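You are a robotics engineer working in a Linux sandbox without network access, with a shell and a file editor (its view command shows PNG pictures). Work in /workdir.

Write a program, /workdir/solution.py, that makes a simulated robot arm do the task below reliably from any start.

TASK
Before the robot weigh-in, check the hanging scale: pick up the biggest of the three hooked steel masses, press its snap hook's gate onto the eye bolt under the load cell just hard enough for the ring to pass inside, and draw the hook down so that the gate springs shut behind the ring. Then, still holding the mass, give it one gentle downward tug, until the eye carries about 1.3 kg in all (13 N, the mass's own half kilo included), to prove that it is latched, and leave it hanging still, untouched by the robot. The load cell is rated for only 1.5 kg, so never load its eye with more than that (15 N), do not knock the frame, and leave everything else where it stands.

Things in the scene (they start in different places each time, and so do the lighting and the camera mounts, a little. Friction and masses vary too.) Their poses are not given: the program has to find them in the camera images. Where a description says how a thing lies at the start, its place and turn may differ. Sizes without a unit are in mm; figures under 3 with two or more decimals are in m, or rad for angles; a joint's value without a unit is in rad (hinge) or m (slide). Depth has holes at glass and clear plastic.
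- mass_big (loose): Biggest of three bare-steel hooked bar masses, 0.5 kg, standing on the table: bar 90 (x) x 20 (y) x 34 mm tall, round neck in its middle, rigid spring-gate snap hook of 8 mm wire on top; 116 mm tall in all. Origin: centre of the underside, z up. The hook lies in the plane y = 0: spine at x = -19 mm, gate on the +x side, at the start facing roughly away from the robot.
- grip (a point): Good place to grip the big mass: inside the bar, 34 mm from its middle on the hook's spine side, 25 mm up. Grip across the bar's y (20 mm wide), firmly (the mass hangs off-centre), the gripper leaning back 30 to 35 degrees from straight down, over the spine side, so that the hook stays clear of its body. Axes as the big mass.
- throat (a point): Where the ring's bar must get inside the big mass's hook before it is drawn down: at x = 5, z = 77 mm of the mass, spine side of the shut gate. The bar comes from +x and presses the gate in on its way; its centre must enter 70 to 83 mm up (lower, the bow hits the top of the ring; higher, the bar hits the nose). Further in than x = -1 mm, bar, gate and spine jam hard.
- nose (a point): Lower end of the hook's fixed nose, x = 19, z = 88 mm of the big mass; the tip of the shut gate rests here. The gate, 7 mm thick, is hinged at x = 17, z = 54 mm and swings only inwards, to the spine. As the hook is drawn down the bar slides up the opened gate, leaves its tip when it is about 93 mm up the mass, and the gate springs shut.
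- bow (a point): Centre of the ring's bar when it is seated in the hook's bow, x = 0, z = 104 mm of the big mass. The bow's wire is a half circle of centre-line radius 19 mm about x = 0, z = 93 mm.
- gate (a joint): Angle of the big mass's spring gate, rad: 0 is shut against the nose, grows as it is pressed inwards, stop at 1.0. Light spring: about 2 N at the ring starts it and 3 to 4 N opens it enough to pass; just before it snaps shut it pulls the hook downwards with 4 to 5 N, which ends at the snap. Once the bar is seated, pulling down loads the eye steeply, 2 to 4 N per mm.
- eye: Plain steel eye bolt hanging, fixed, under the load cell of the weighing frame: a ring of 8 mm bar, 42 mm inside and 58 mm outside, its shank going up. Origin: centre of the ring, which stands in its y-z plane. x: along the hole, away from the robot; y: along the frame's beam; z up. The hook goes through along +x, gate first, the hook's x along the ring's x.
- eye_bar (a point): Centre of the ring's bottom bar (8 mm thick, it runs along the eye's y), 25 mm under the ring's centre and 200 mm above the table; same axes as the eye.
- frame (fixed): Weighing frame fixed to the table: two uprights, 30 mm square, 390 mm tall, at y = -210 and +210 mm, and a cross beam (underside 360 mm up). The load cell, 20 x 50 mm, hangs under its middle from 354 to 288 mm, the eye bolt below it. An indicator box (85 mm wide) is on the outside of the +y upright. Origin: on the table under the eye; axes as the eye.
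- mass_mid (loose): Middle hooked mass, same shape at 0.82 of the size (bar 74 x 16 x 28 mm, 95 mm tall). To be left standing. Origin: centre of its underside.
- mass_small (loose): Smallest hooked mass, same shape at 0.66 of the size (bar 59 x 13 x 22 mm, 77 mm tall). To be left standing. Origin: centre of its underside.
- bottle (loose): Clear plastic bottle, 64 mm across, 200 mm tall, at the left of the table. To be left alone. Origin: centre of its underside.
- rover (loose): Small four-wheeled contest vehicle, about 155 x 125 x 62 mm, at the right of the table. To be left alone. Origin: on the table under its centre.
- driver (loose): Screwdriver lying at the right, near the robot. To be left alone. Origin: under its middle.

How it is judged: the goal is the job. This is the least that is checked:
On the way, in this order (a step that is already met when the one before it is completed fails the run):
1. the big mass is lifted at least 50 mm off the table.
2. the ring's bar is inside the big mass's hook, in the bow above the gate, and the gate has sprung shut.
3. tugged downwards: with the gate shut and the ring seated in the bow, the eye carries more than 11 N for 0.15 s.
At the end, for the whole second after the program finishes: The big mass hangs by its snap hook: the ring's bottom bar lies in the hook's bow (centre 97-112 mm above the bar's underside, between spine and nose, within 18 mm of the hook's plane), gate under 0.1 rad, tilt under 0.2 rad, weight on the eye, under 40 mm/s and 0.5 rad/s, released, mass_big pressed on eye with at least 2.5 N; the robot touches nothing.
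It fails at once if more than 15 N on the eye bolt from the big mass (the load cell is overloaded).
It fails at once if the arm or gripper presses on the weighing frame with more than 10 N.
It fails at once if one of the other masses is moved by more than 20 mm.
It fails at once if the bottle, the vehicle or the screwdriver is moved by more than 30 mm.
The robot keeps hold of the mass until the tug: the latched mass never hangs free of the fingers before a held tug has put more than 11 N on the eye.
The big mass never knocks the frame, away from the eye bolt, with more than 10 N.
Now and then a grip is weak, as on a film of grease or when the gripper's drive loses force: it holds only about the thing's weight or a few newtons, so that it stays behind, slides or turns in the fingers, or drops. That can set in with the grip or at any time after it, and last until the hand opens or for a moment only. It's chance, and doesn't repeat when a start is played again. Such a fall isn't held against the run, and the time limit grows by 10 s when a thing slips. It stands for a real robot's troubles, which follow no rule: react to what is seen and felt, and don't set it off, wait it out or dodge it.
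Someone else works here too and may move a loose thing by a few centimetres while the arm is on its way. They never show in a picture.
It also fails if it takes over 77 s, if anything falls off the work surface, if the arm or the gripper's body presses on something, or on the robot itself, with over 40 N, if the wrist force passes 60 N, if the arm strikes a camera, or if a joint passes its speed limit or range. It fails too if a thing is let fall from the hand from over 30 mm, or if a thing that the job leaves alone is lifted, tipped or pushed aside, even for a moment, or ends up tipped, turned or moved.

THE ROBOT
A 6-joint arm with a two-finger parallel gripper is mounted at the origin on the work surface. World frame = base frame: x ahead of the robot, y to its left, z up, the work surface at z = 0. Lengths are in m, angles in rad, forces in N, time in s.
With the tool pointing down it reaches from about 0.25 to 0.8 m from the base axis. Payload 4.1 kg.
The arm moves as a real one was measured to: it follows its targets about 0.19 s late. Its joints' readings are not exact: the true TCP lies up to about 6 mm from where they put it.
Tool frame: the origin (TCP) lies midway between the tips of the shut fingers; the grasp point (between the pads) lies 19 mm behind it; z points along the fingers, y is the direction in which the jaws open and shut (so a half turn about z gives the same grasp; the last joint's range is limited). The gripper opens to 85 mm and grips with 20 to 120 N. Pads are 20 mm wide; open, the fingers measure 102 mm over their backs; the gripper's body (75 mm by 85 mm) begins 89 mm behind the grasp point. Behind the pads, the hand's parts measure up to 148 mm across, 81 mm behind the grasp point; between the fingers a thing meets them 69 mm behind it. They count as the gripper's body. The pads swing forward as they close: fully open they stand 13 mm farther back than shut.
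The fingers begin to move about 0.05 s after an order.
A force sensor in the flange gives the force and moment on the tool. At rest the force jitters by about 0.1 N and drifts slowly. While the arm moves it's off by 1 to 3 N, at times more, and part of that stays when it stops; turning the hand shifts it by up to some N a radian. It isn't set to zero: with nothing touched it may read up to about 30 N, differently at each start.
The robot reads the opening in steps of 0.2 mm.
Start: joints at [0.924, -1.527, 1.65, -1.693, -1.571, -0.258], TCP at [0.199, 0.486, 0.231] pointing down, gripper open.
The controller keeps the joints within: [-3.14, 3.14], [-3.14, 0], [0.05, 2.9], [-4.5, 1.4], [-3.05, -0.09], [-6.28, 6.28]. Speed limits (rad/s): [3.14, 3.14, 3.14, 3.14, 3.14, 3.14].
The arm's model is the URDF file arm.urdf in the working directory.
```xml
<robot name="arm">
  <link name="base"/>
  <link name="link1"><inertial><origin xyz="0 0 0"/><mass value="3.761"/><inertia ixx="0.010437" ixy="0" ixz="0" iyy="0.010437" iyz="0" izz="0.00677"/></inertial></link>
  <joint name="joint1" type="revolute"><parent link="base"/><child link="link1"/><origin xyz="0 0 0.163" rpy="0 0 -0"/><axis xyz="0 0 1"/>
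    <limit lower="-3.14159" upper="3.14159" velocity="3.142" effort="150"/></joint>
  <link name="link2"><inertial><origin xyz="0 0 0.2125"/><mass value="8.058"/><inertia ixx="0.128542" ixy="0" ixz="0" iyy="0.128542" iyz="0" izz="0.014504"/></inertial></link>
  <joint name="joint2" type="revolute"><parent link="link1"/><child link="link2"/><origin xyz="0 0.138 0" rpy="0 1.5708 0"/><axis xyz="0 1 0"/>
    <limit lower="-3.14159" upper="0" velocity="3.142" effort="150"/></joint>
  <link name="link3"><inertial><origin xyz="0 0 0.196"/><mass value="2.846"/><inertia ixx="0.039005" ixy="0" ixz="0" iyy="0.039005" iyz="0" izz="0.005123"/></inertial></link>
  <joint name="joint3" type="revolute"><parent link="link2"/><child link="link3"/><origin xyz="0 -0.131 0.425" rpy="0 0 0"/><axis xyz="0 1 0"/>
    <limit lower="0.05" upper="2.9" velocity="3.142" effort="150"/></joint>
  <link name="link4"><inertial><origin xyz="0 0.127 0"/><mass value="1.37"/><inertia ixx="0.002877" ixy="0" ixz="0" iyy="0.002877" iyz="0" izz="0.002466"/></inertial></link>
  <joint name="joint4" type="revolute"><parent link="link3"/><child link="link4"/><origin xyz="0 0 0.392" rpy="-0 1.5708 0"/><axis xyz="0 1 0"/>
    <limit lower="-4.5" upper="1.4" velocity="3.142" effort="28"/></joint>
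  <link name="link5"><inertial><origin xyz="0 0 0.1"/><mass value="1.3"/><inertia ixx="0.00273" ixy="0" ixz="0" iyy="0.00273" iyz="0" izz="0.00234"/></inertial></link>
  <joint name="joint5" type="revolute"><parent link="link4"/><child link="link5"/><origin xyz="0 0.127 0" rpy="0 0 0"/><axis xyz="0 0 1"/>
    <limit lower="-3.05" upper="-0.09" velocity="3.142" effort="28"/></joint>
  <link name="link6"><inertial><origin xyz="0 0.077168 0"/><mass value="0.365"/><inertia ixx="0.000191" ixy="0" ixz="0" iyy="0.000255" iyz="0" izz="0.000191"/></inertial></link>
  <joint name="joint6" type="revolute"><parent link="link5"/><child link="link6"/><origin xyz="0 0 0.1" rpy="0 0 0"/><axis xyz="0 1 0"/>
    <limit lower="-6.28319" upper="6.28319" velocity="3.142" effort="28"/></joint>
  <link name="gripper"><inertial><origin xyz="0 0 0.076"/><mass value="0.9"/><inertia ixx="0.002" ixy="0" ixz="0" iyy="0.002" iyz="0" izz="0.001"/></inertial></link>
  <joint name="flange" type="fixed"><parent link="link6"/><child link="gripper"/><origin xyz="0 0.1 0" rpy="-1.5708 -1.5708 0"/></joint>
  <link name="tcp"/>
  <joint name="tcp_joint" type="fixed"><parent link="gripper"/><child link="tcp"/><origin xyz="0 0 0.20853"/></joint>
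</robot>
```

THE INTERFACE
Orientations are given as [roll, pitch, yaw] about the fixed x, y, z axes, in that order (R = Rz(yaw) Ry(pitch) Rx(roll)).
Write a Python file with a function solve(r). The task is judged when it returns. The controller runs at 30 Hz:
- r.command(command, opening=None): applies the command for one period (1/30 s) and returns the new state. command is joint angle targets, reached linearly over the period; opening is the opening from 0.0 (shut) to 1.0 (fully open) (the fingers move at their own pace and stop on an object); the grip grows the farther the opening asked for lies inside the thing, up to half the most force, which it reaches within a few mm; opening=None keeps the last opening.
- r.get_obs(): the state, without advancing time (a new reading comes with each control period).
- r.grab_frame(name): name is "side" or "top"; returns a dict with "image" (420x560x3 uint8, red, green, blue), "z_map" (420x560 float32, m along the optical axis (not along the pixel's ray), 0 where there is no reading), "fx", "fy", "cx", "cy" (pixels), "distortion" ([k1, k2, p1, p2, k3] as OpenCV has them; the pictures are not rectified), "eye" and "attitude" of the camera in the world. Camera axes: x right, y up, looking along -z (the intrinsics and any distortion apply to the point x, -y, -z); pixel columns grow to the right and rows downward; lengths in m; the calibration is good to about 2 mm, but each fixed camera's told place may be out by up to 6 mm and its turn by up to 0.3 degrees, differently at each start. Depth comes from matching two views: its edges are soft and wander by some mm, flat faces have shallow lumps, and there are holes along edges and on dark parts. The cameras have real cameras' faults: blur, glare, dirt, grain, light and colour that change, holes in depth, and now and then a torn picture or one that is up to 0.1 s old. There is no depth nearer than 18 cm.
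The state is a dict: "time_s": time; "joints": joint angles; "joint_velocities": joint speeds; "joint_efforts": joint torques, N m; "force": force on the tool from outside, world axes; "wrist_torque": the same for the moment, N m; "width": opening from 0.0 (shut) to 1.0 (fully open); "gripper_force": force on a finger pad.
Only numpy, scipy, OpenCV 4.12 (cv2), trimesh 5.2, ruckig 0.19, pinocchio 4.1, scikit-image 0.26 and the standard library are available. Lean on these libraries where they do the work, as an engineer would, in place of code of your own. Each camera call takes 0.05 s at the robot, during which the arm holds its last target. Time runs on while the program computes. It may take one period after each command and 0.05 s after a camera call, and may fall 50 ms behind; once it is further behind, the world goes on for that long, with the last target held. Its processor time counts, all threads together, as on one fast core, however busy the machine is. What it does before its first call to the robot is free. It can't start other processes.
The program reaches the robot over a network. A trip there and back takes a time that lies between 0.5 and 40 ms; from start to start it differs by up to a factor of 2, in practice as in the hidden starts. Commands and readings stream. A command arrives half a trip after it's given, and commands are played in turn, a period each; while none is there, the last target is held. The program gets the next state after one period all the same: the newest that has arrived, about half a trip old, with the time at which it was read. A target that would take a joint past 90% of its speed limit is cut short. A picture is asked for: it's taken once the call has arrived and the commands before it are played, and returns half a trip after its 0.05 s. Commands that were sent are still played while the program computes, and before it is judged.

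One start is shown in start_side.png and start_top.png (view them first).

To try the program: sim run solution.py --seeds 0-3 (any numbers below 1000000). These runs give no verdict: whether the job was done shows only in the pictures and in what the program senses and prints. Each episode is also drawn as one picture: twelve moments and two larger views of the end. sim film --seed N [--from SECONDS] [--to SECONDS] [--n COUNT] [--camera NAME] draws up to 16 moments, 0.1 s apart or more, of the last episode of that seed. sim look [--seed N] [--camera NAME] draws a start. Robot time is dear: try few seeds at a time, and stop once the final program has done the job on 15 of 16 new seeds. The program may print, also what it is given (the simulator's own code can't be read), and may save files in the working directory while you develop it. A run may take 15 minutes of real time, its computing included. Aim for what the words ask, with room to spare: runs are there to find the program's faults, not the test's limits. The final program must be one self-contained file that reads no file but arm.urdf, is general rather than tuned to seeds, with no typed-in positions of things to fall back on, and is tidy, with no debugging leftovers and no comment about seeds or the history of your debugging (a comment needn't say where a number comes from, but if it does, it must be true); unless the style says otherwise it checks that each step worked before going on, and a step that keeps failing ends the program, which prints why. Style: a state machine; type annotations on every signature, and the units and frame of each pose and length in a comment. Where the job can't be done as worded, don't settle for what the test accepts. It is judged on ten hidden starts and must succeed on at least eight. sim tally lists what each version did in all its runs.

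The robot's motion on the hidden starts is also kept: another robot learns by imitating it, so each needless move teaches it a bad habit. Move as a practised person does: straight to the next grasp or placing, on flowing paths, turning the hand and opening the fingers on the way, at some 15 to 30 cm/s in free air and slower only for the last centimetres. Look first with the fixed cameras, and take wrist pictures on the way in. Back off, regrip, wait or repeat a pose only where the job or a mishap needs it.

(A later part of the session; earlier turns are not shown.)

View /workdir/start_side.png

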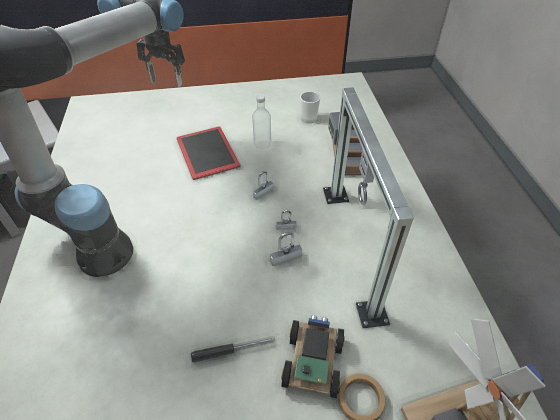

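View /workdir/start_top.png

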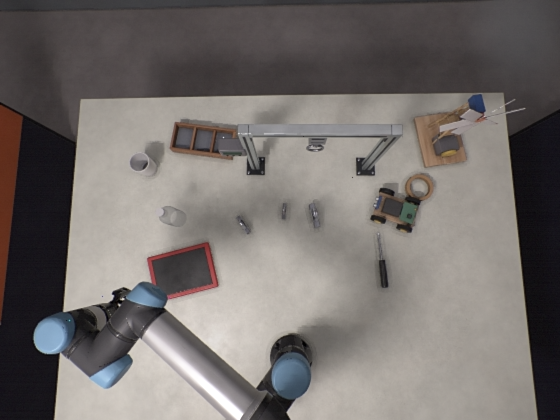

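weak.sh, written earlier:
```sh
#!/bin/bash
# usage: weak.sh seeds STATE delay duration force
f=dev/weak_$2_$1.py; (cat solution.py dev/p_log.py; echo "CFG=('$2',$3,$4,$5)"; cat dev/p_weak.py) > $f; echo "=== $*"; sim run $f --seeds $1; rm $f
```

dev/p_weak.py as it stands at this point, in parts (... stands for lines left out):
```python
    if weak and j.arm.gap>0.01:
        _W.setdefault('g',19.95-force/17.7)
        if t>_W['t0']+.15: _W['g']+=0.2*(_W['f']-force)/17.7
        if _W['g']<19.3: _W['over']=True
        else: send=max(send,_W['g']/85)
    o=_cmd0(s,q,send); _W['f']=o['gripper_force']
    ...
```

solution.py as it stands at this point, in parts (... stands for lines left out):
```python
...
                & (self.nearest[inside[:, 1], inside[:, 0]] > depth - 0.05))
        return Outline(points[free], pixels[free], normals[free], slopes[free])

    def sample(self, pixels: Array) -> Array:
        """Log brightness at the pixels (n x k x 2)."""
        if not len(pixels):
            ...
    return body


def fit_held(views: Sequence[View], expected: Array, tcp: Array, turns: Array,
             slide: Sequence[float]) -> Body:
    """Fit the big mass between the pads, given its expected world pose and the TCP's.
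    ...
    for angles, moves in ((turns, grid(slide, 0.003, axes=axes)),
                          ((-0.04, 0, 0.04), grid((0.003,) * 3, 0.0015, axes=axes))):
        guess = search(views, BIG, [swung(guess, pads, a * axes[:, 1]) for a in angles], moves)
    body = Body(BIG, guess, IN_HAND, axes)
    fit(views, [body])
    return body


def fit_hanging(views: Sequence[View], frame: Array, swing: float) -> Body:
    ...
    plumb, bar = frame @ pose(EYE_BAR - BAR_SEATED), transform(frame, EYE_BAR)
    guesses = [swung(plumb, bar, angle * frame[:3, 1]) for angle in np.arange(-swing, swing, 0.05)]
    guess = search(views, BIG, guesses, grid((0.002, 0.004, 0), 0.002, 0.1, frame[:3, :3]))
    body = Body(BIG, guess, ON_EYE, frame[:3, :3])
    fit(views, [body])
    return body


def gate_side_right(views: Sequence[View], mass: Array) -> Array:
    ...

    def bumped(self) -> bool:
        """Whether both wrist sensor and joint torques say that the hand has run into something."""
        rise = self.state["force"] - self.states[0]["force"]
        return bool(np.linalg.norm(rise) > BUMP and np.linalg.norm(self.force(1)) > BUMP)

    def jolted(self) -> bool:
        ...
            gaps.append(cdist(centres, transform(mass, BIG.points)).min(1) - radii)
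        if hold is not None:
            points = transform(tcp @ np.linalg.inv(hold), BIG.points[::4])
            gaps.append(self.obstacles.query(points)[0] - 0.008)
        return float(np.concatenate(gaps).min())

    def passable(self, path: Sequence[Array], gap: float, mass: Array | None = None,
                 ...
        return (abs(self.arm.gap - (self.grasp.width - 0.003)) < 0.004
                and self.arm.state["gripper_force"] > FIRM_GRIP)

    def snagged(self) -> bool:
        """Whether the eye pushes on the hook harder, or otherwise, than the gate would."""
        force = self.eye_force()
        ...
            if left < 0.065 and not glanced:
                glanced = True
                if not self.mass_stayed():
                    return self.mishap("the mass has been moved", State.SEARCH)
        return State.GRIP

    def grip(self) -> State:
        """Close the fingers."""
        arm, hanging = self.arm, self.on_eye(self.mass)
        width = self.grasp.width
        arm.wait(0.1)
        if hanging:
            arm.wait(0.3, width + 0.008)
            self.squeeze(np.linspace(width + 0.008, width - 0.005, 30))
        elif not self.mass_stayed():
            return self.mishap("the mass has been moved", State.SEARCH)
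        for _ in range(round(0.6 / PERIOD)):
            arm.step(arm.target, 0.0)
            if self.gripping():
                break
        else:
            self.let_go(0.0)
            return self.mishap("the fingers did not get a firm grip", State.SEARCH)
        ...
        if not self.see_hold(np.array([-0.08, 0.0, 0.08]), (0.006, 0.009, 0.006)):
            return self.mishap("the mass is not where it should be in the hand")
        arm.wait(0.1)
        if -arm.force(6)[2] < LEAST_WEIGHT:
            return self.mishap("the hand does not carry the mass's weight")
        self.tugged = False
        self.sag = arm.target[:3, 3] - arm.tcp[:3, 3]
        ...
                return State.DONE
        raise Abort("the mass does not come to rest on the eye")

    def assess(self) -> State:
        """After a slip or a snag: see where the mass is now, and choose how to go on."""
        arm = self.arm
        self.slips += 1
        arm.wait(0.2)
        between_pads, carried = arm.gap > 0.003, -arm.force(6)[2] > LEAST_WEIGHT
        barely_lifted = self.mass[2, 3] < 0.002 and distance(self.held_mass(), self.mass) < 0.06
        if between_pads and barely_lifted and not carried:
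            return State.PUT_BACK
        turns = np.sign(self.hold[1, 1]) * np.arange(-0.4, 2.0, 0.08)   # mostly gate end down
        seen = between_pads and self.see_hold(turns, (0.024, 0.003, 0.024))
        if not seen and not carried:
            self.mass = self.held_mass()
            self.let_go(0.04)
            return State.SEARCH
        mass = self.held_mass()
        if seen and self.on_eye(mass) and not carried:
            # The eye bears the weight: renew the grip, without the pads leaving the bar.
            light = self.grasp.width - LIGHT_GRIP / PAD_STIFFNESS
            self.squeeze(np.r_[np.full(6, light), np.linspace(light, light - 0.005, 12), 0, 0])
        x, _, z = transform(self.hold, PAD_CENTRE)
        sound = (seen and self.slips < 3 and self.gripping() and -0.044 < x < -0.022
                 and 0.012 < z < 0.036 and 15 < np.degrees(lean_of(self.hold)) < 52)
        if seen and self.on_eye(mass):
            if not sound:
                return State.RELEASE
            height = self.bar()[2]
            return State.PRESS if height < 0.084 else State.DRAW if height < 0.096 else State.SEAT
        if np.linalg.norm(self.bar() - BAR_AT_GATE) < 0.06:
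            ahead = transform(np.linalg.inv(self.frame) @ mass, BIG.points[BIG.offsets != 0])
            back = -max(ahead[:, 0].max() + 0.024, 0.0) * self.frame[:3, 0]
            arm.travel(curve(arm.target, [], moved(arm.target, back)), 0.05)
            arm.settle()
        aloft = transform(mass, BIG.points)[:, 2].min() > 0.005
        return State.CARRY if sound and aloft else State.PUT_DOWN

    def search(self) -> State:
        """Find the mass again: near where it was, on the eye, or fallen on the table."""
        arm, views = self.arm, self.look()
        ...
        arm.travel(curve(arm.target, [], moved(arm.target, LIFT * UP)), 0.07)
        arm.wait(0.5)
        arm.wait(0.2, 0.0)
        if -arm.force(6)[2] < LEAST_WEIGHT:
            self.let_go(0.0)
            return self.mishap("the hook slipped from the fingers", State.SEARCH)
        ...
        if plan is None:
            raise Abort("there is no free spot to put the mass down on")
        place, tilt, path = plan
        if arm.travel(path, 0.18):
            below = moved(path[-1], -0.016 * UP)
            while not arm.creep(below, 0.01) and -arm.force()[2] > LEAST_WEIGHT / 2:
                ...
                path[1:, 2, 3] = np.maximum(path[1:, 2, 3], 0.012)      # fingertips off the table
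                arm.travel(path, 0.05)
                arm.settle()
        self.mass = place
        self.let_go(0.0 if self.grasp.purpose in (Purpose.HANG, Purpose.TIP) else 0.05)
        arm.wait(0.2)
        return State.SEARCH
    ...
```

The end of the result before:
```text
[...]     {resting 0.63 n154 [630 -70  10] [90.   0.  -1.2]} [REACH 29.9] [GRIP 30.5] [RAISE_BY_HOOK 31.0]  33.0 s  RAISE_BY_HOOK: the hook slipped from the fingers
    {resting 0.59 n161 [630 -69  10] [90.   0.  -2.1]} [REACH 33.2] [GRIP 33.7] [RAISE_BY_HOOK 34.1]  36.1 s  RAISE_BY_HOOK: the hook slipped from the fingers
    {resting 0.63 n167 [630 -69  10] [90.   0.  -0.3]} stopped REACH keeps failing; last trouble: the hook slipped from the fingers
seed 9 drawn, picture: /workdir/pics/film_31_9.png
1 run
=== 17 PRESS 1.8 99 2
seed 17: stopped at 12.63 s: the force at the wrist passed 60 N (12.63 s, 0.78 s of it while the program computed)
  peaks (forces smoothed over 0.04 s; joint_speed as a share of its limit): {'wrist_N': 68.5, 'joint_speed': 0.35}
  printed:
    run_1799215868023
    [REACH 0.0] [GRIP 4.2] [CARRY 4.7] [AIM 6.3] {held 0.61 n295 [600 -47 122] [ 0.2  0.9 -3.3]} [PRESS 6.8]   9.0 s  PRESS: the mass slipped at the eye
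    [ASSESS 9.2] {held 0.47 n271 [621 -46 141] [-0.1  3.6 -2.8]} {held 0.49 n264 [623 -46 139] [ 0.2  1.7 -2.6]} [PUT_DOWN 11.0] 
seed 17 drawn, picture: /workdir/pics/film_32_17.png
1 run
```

```bash
cd /workdir; python3 dev/show.py 814025 16 24; cp dev/v0.png dev/a0.png; cp dev/v1.png dev/a1.png; python3 dev/show.py 868023 6 13; python3 -c "
import cv2,numpy as np
cv2.imwrite('dev/a0.png',np.vstack([cv2.imread('dev/a0.png'),cv2.imread('dev/v0.png')]))
cv2.imwrite('dev/a1.png',np.vstack([cv2.imread('dev/a1.png')[:480],cv2.imread('dev/v1.png')[480:]]))"
```

View /workdir/dev/a0.png

View /workdir/dev/a1.png

```text
q range [-0.466  -1.5267  1.6037 -2.1861 -1.5708 -1.9383] [-0.2799 -1.0515  1.7535 -1.7977 -1.5693 -1.6005]
q range [-0.4949 -1.651   2.1656 -3.3347 -1.4737 -0.3977] [-0.218  -1.2483  2.4144 -2.7314 -1.3345 -0.1538]
```

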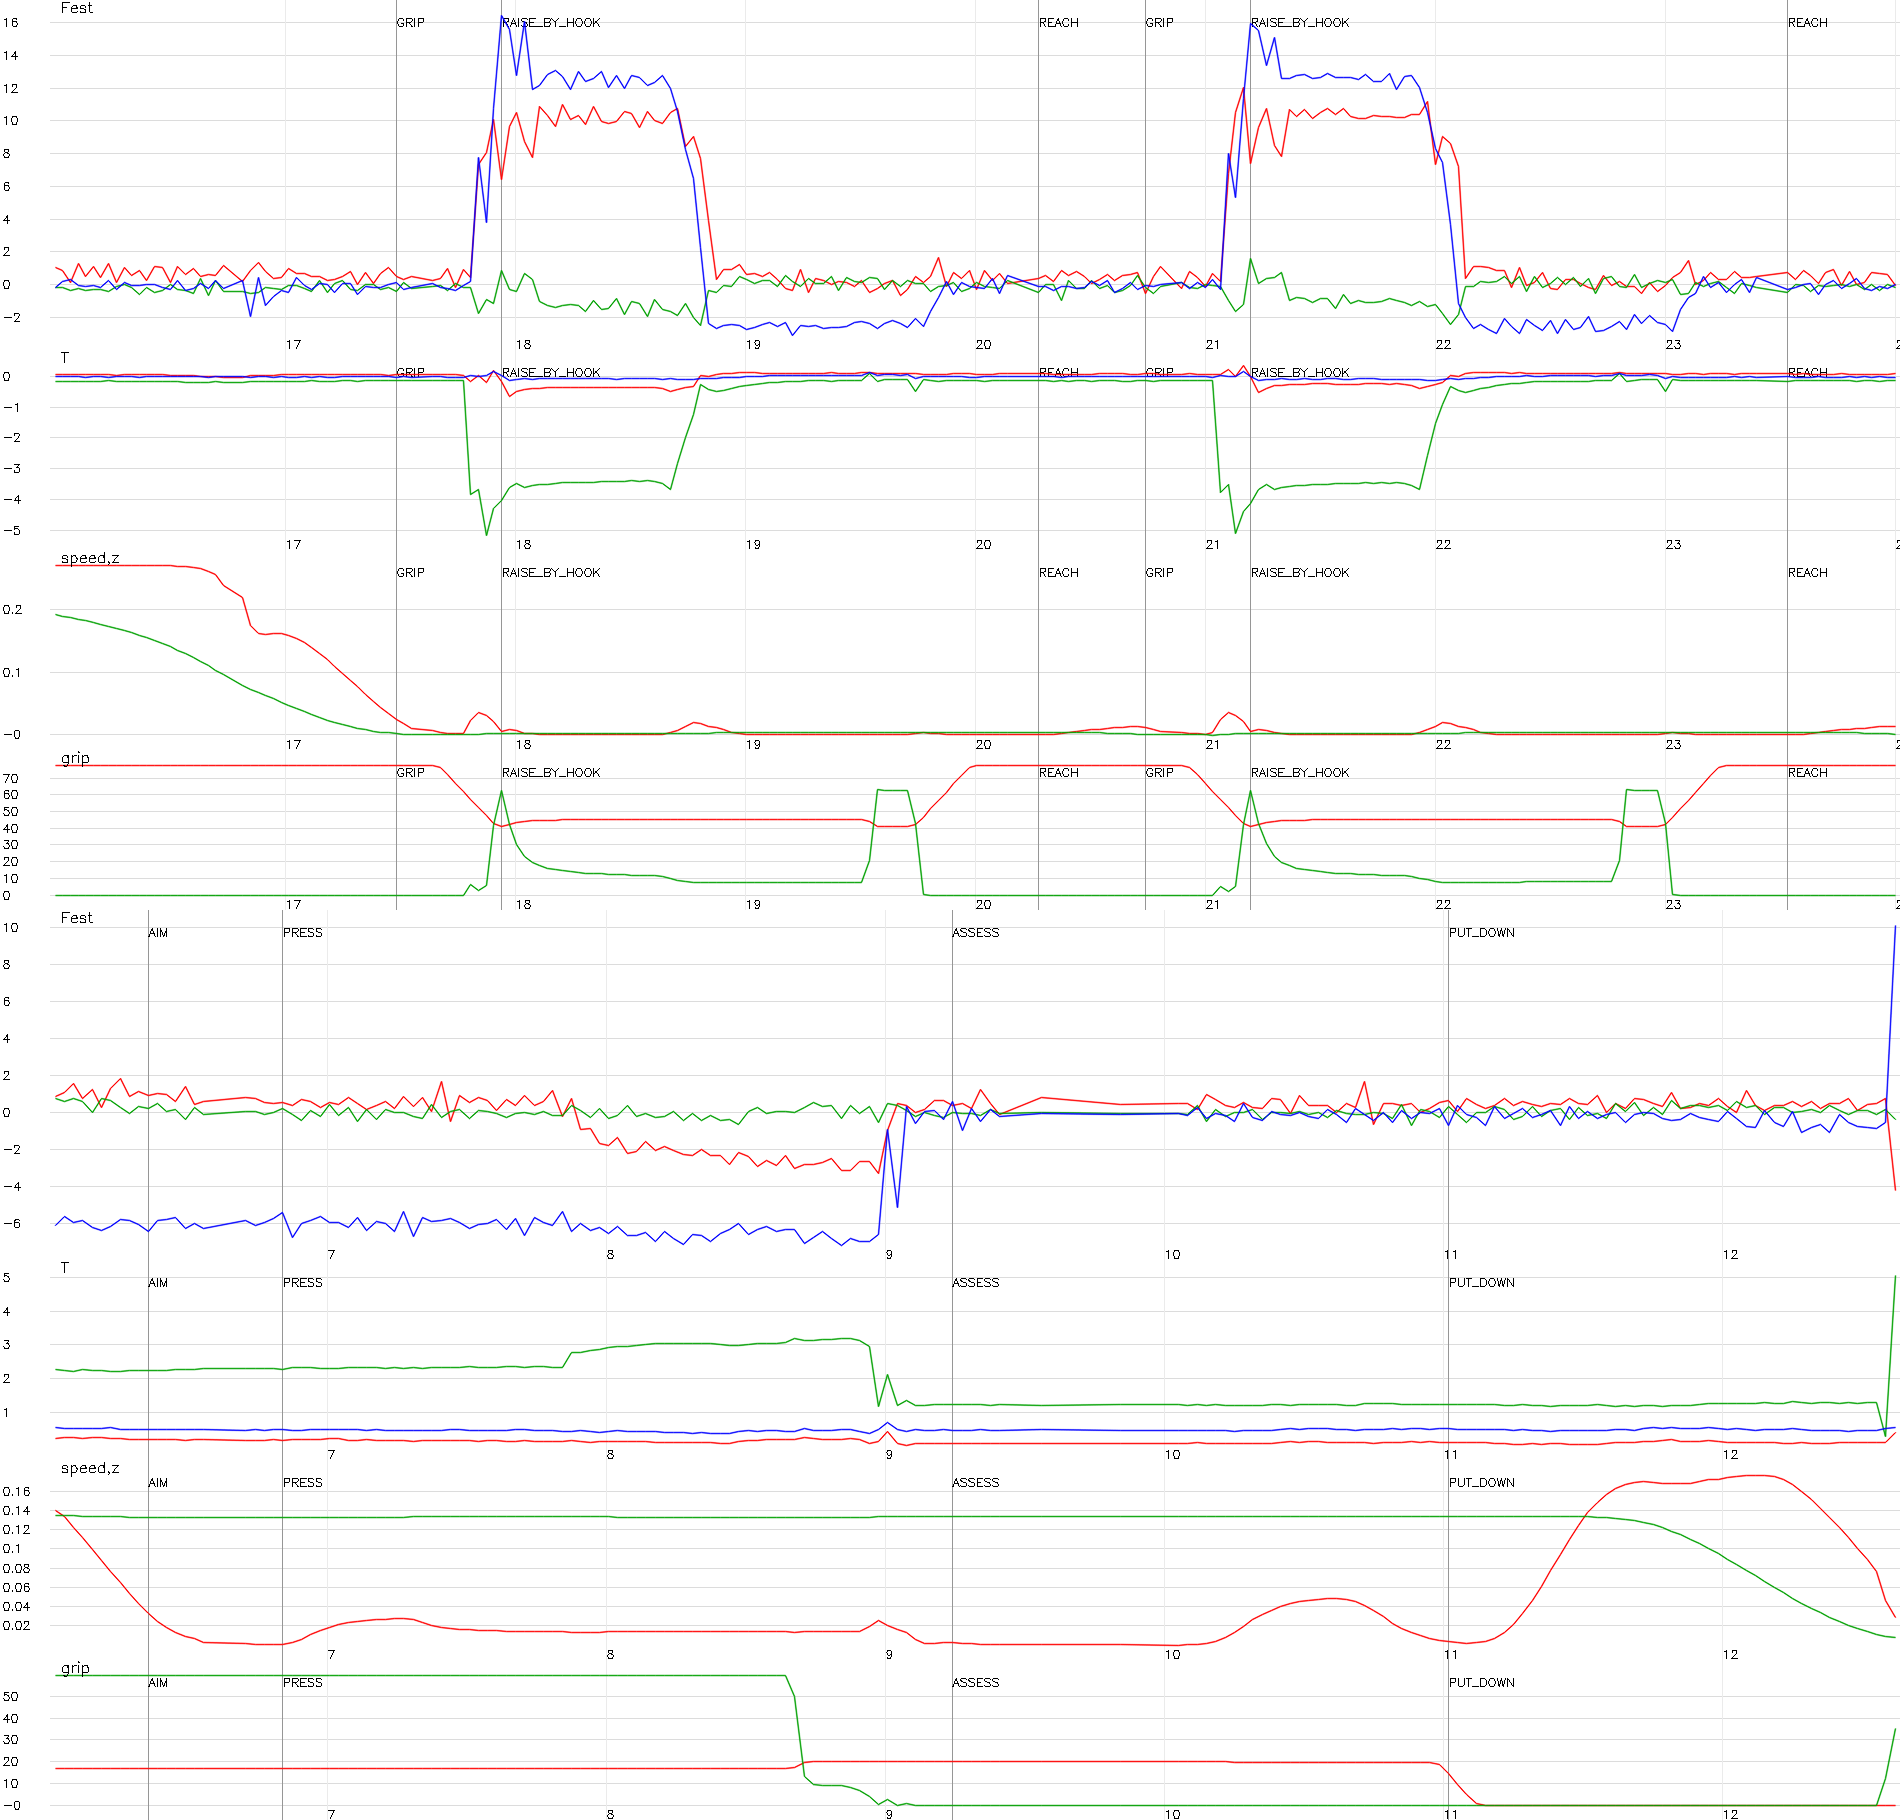

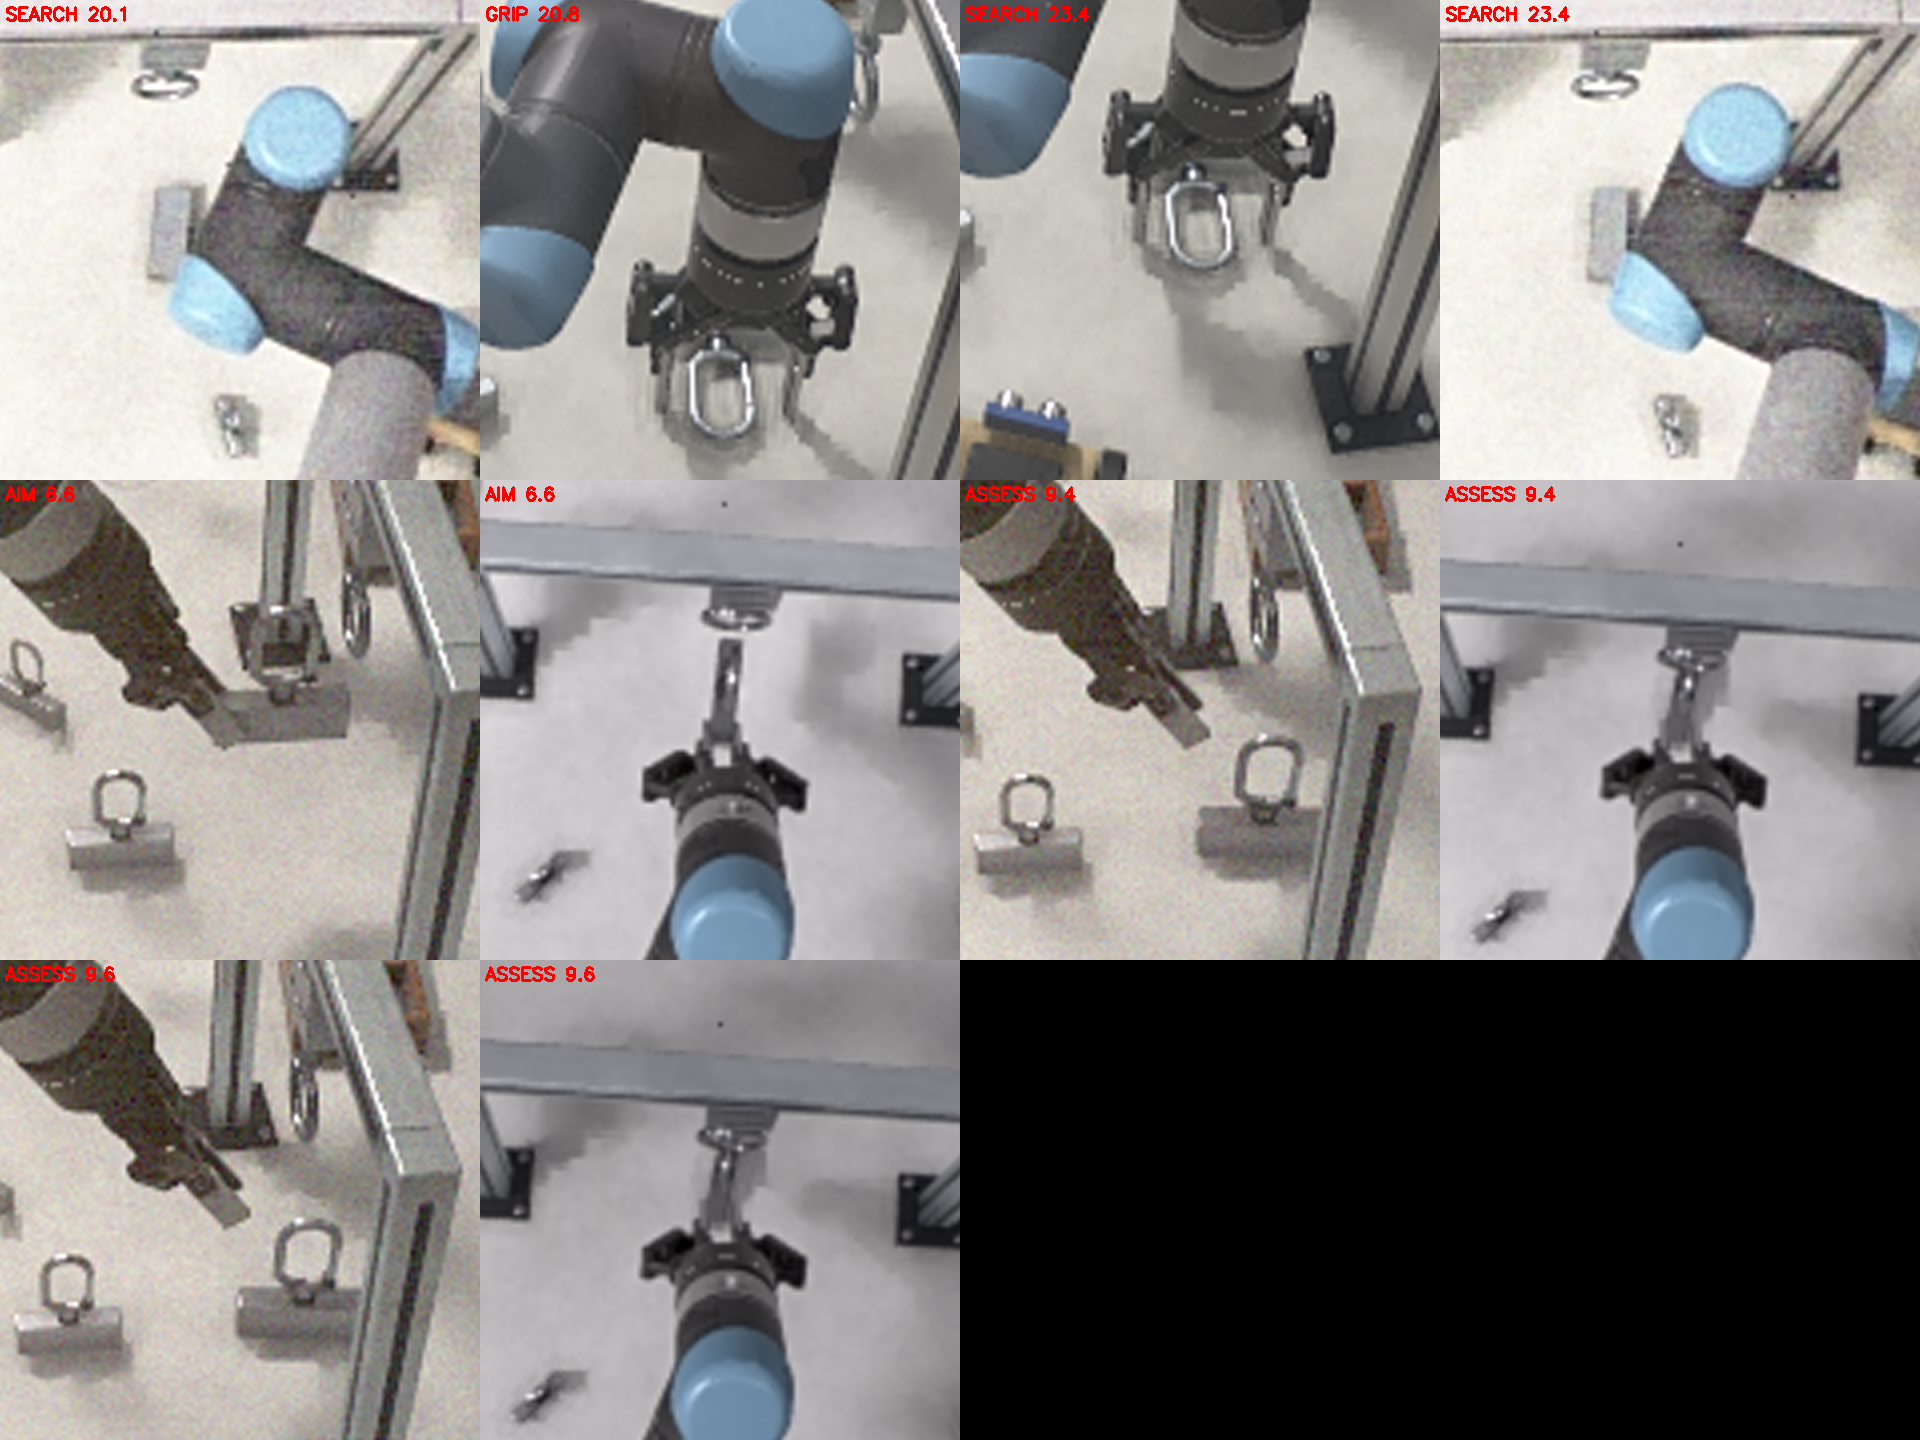

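```bash
cd /workdir; python3 - <<'E'
exec(open('/workdir/dev/ed.py').read())
rep('''    def sample(self, pixels''','''    def sees_past(self, points: Array) -> bool:
        """Whether the depth picture shows empty space at most of the world points (m)."""
        pixels, depth = self.camera.project(points)
        columns, rows = np.clip(np.rint(pixels), 0, np.array(self.depth.shape[::-1]) - 1).T
        return bool(np.mean(self.depth[rows.astype(int), columns.astype(int)] > depth + 0.04) > 0.5)

    def sample(self, pixels''')
rep('''    body = Body(BIG, guess, IN_HAND, axes)
    fit(views, [body])
    return body
''','''    return fit_aloft(views, Body(BIG, guess, IN_HAND, axes))
''')
rep('''    body = Body(BIG, guess, ON_EYE, frame[:3, :3])
    fit(views, [body])
    return body
''','''    return fit_aloft(views, Body(BIG, guess, ON_EYE, frame[:3, :3]))
''')
rep('''def fit_held(''','''def fit_aloft(views: Sequence[View], body: Body) -> Body:
    """Fit the big mass off the table; edges behind it are no match if its bar is not there."""
    fit(views, [body])
    core = np.linspace(BAR_SIZE * (-0.3, 0, 0.5), BAR_SIZE * (0.4, 0, 0.5), 9)
    if views[0].sees_past(transform(body.pose, core)):
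        body.match = 0.0
    return body


def fit_held(''')
rep("""        rise = self.state["force"] - self.states[0]["force"]
        return bool(np.linalg.norm(rise) > BUMP and np.linalg.norm(self.force(1)) > BUMP)""",
"""        rise, force = self.state["force"] - self.states[0]["force"], self.force(1)
        return bool(np.linalg.norm(rise) > BUMP and np.linalg.norm(force) > BUMP
                    and rise @ force > 0)""")
rep("""            gaps.append(self.obstacles.query(points)[0] - 0.008)
""","""            gaps += [self.obstacles.query(points)[0] - 0.008, centres[:, 2] - radii]
""")
rep("""            return self.mishap("the mass has been moved", State.SEARCH)
        for _ in range(round(0.6""","""            return self.mishap("the mass has been moved", State.SEARCH)
        elif transform(self.mass, self.grasp.point)[2] < 0.02:
            # The pads swing forward as they close: rise as they graze the table.
            for gap in np.linspace(arm.gap, width - 0.003, 36):
                rise = 0.003 * np.clip(arm.force(2)[2] - 1.0, 0, 8) * PERIOD
                arm.step(moved(arm.target, rise * UP), gap)
        for _ in range(round(0.6""")
between("    def assess(self)","    def search(self)",'''    def assess(self) -> State:
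        """After a slip or a snag: see where the mass is now, and choose how to go on."""
        arm = self.arm
        self.slips += 1
        arm.wait(0.2)
        between_pads = arm.gap > 0.003 and arm.state["gripper_force"] > 0.5
        barely_lifted = self.mass[2, 3] < 0.002 and distance(self.held_mass(), self.mass) < 0.06
        if between_pads and barely_lifted and not self.carrying():
            return State.PUT_BACK
        turns = np.sign(self.hold[1, 1]) * np.arange(-0.4, 2.0, 0.08)   # mostly gate end down
        seen = between_pads and self.see_hold(turns, (0.024, 0.003, 0.024))
        mass = self.held_mass()
        if seen and self.on_eye(mass):
            if not self.carrying():
                # The eye bears the weight: renew the grip, without the pads leaving the bar.
                light = self.grasp.width - LIGHT_GRIP / PAD_STIFFNESS
                self.squeeze(np.r_[np.full(6, light), np.linspace(light, light - 0.005, 12), 0, 0])
            if not self.hold_sound():
                return State.RELEASE
            height = self.bar()[2]
            return State.PRESS if height < 0.084 else State.DRAW if height < 0.096 else State.SEAT
        if (seen or self.carrying()) and np.linalg.norm(self.bar() - BAR_AT_GATE) < 0.06:
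            hook = transform(np.linalg.inv(self.frame) @ mass, BIG.points[BIG.offsets != 0])
            back = -max(hook[:, 0].max() + 0.024, 0.0) * self.frame[:3, 0]
            arm.travel(curve(arm.target, [], moved(arm.target, back)), 0.02)
            arm.settle()
        if self.carrying():
            return State.CARRY if seen and self.hold_sound() else State.PUT_DOWN
        if seen and transform(mass, BIG.points)[:, 2].min() < 0.004:
            return State.PUT_DOWN
        self.mass = mass
        self.let_go(0.04)
        return State.SEARCH

''')
rep('''    def snagged(self)''','''    def carrying(self) -> bool:
        """Whether the hand, at rest, bears the mass's weight."""
        return bool(-self.arm.force(6)[2] > LEAST_WEIGHT)

    def hold_sound(self) -> bool:
        """Whether the mass, though it may have slipped, can still be hooked on as it is held."""
        x, _, z = transform(self.hold, PAD_CENTRE)      # m, mass frame
        return (self.slips < 3 and self.gripping() and -0.044 < x < -0.022 and 0.012 < z < 0.036
                and 15 < np.degrees(lean_of(self.hold)) < 52)

    def snagged(self)''')
rep("""        if -arm.force(6)[2] < LEAST_WEIGHT:
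            return self.mishap("the hand does""","""        if not self.carrying():
            return self.mishap("the hand does""")
rep("""        if -arm.force(6)[2] < LEAST_WEIGHT:
            self.let_go(0.0)""","""        if not self.carrying():
            self.let_go(0.0)""")
between("        if arm.travel(path, 0.18):","        self.mass = place\n",'''        for left in arm.follow(path, 0.15):
            if arm.bumped() or arm.gap < 0.003:
                arm.halt()
                self.mass = self.held_mass()
                self.let_go(0.04)
                return self.mishap("the mass slipped or knocked as it was put down", State.SEARCH)
        below = moved(path[-1], -0.016 * UP)
        while not arm.creep(below, 0.01) and -arm.force()[2] > LEAST_WEIGHT / 2:
            pass
        arm.halt()
        if abs(tilt) > 0.02:
            arm.loosen(LIGHT_GRIP)
            pads = transform(self.hold, PAD_CENTRE)
            arc = [transform(tipped(place, angle), pads) for angle in np.linspace(tilt, 0, 30)]
            path = np.array([moved(arm.target, point - arc[0]) for point in arc])
            path[1:, 2, 3] = np.maximum(path[1:, 2, 3], 0.012)      # fingertips off the table
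            arm.travel(path, 0.05)
            arm.settle()
''')
rep("for left in arm.follow(path, 0.15):","for _ in arm.follow(path, 0.15):")
E
sed -i "s/        if _W\['g'\]<19.3: _W\['over'\]=True/        if _W['g']<19.3 or (t>_W['t0']+.2 and _W['f']==0 and -j.arm.force(3)[2]<1): _W['over']=True/" dev/p_weak.py
topple(){ (cat solution.py dev/p_log.py; echo "ROLL,YAW=$2,$3"; cat dev/p_topple.py) > dev/top_$1.py; sim run dev/top_$1.py --seeds $1; }
topple 9 0.7 0; dev/weak.sh 17 PRESS 1.8 99 2;  dev/weak.sh 18 DRAW 0.3 99 2
```

```text
seed 9: ran (44.15 s, 3.27 s of it while the program computed)
  peaks (forces smoothed over 0.04 s; joint_speed as a share of its limit): {'wrist_N': 9.42, 'joint_speed': 0.41}; upsets: ['mass_big was moved 22 mm at 2.6 s']
  printed:
    run_1799215941802
    [REACH 0.0]   2.9 s  REACH: the mass has been moved
    {resting 0.58 n243 [452  24   0] [-0.   0.  17.2]} [GRIP 4.7] [CARRY 5.2]   9.6 s  CARRY: toppled on purpose
    [ASSESS 9.9] {resting 0.30 n237 [ 588 -151    0] [ 0.  0. 10.]} [SEARCH 11.1] {resting 0.32 n296 [ 590 -144    0] [-0.  -0.  -1.4]} {resting 0.59 n319 [ 587 -112   10] [90.  -0.  27.3]} [REACH 14.2] [GRIP 17.8] [RAISE_BY_HOOK 19.2]  22.6 s  RAISE_BY_HOOK: the hook slipped from the fingers
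    {resting 0.11 n161 [ 618 -159   10] [90.  -0.   4.9]} [SEARCH 22.8] {resting 0.51 n334 [ 645 -226    0] [ 0.   0.  20.7]} {resting 0.33 n301 [ 666 -220   10] [90.  -0.  17.1]} {resting 0.42 n323 [ 646 -215   45] [139.   90.   77.9]} {resting 0.42 n323 [ 655 -218   54] [180.   71.1 102.4]} {resting 0.12 n234 [763 -83   0] [  0.   -0.  -53.8]} {resting 0.12 n218 [754 -92  10] [ 90.    0.  127.1]} {resting 0.12 n166 [759 -66  45] [ 10.2  90.  -44.9]} {resting 0.11 n177 [747 -69  54] [-180.    71.1  135.3]} {resting 0.43 n252 [ 707 -287    0] [ -0.   -0.  -57.8]} {resting 0.34 n257 [ 720 -283   10] [  90.     0.  -139.1]} {resting 0.45 n199 [ 697 -278   45] [67.3 90.  34.8]} {resting 0.35 n223 [ 687 -271   54] [180.   71.1 148.5]} [REACH 26.0] [GRIP 31.6] [CARRY 32.0] [AIM 33.8] {held 0.57 n280 [661 -74 124] [ 0.1  1.6 -0.4]} [PRESS 34.2] [DRAW 36.7]  37.9 s  DRAW: the gate has sprung shut
    [SEAT 37.9] [TUG 38.6]  39.8 s  TUG: the eye carries 13.1 N
    [RELEASE 39.8] {hanging 0.54 n290 [710 -74  98] [ 0.5 -0.8 -1.5]} [CHECK 42.3] {hanging 0.60 n300 [710 -75  98] [ 0.  -0.6 -1. ]} {hanging 0.56 n305 [710 -74  98] [ 0.2 -0.6 -1. ]} {hanging 0.59 n299 [710 -74  98] [ 0.5 -0.8 -1.4]}  42.9 s  CHECK: the mass hangs still on the eye
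seed 9 drawn, picture: /workdir/pics/film_33_9.png
1 run
=== 17 PRESS 1.8 99 2
seed 17: ran (26.58 s, 1.01 s of it while the program computed)
  peaks (forces smoothed over 0.04 s; joint_speed as a share of its limit): {'wrist_N': 7.65, 'joint_speed': 0.35}
  printed:
    run_1799215996196
    [REACH 0.0] [GRIP 4.0] [CARRY 4.5]   5.0 s  CARRY: the mass slipped on the way
    [ASSESS 5.4] {resting 0.55 n242 [ 513 -113    0] [ 0.  0. -1.]} [REACH 6.6] [GRIP 7.7] [CARRY 8.2] [AIM 9.8] {held 0.60 n294 [600 -47 122] [ 0.3  0.9 -3.2]} [PRESS 10.3]  12.4 s  PRESS: the mass slipped at the eye
    [ASSESS 12.6] {held 0.51 n256 [630 -46 119] [ 0.4  4.2 -2.5]} [PRESS 13.9]  13.9 s  PRESS: the hook snagged on the eye
    [ASSESS 14.2] {held 0.52 n259 [630 -46 119] [ 0.3  4.3 -2.3]} [PRESS 15.4]  15.4 s  PRESS: the hook snagged on the eye
    [ASSESS 15.7] {held 0.61 n236 [634 -46 116] [ 0.3 -2.8 -2.2]} [RELEASE 17.0] [REACH 17.7] [GRIP 18.4] {held 0.59 n212 [653 -49  97] [ 0.3 -3.7 -2.8]} [SEAT 20.0] [TUG 20.6]  22.1 s  TUG: the eye carries 13.1 N
    [RELEASE 22.1] {hanging 0.61 n237 [644 -49  96] [ 0.4  0.9 -4.4]} [CHECK 24.7] {hanging 0.61 n237 [643 -49  97] [ 0.3  1.2 -4.6]} {hanging 0.63 n238 [644 -49  96] [ 0.3  0.8 -4.7]} {hanging 0.63 n237 [644 -49  96] [ 0.5  0.6 -4.8]}  25.3 s  CHECK: the mass hangs still on the eye
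seed 17 drawn, picture: /workdir/pics/film_34_17.png
1 run
=== 18 DRAW 0.3 99 2
seed 18: ran (29.93 s, 0.53 s of it while the program computed)
  peaks (forces smoothed over 0.04 s; joint_speed as a share of its limit): {'wrist_N': 9.01, 'joint_speed': 0.42}; upsets: ['mass_big was moved 35 mm at 2.7 s']
  printed:
    run_1799216042459
    [REACH 0.0]   3.1 s  REACH: the mass has been moved
    {resting 0.52 n259 [510 -66   0] [0.  0.  2.9]} [GRIP 4.9] [CARRY 5.4] [AIM 7.2] {held 0.56 n266 [610  60 120] [ -0.1   0.6 -12.3]} [PRESS 7.6] [DRAW 10.1]  10.7 s  DRAW: the mass slipped or snagged as it was drawn down
    [ASSESS 10.9] {held 0.52 n186 [649  49 129] [  0.2   3.2 -12. ]} [PRESS 12.0]  12.1 s  PRESS: the hook snagged on the eye
    [ASSESS 12.3] {held 0.54 n189 [651  49 148] [  0.5   2.9 -12.1]} {hanging 0.62 n137 [685  43 101] [ -0.1 -17.4 -10.3]} [REACH 16.4] [GRIP 17.6] {held 0.52 n181 [654  50  96] [  0.1   1.3 -12.2]} [SEAT 19.2] [TUG 19.4]  21.2 s  TUG: the eye carries 13.1 N
    [RELEASE 21.2] {hanging 0.64 n157 [655  48  97] [ -0.1  -1.1 -12.2]} [CHECK 23.7] {hanging 0.61 n181 [651  49  97] [  0.4   0.9 -12.8]} {hanging 0.65 n161 [653  49  97] [  0.6  -0.3 -13.5]} {hanging 0.65 n137 [659  49  97] [  0.3  -3.8 -12. ]} {hanging 0.60 n153 [658  50  97] [ 0.1 -2.5 -8.9]} {hanging 0.64 n182 [652  50  97] [  0.7   0.3 -11.9]} {hanging 0.61 n169 [652  51  96] [  1.    0.4 -11.5]} {hanging 0.62 n154 [657  49  96] [  0.9  -2.  -13.3]} {hanging 0.65 n147 [658  49  97] [  0.4  -3.  -10.2]} {hanging 0.64 n158 [654  49  97] [  0.1  -0.7 -12.4]} {hanging 0.64 n172 [652  50  97] [  1.    0.4 -11.5]} {hanging 0.64 n153 [656  49  97] [  0.7  -1.7 -12.9]} {hanging 0.61 n146 [659  49  96] [  0.9  -3.6 -11.6]} {hanging 0.65 n148 [655  49  96] [ -0.4  -1.  -10.9]} {hanging 0.66 n167 [652  50  97] [  0.6   0.3 -11.3]} {hanging 0.64 n159 [653  50  97] [  0.4  -0.3 -12.4]} {hanging 0.58 n162 [657  49  97] [  0.7  -2.1 -13.4]} {hanging 0.62 n148 [656  49  97] [ -0.1  -1.2 -10.4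]} {hanging 0.67 n164 [652  49  97] [  0.4   0.  -12.9]} {hanging 0.67 n161 [652  50  97] [  0.9   0.  -11.4]} {hanging 0.65 n155 [656  49  97] [  0.5  -1.8 -13.1]} {hanging 0.62 n150 [658  49  96] [  0.4  -2.6 -11.2]} {hanging 0.64 n156 [655  49  97] [  0.1  -1.  -12.1]} {hanging 0.66 n166 [652  50  96] [  0.8   0.1 -11.6]} {hanging 0.66 n149 [656  49  97] [  0.9  -1.7 -12.9]} {hanging 0.61 n156 [657  49  96] [  0.6  -1.9 -12.8]} {hanging 0.70 n146 [655  49  96] [  0.1  -1.  -10.5]} {hanging 0.67 n155 [653  49  97] [  0.9  -0.2 -13.3]} {hanging 0.67 n147 [653  50  97] [  0.7  -0.2 -12.3]} {hanging 0.62 n154 [656  50  96] [ 0.2 -1.7 -9.9]} {hanging 0.64 n164 [656  50  96] [ 0.4 -1.6 -9.2]} {hanging 0.65 n167 [654  50  97] [  1.   -0.7 -13.3]} {hanging 0.67 n146 [653  50  96] [  0.9  -0.2 -12.4]} {hanging 0.66 n149 [656  50  97] [  0.3  -1.4 -10.6]} {hanging 0.63 n154 [656  49  97] [  0.   -1.5 -12.8]}  28.6 s  CHECK: the mass hangs still on the eye
seed 18 drawn, picture: /workdir/pics/film_35_18.png
1 run
```

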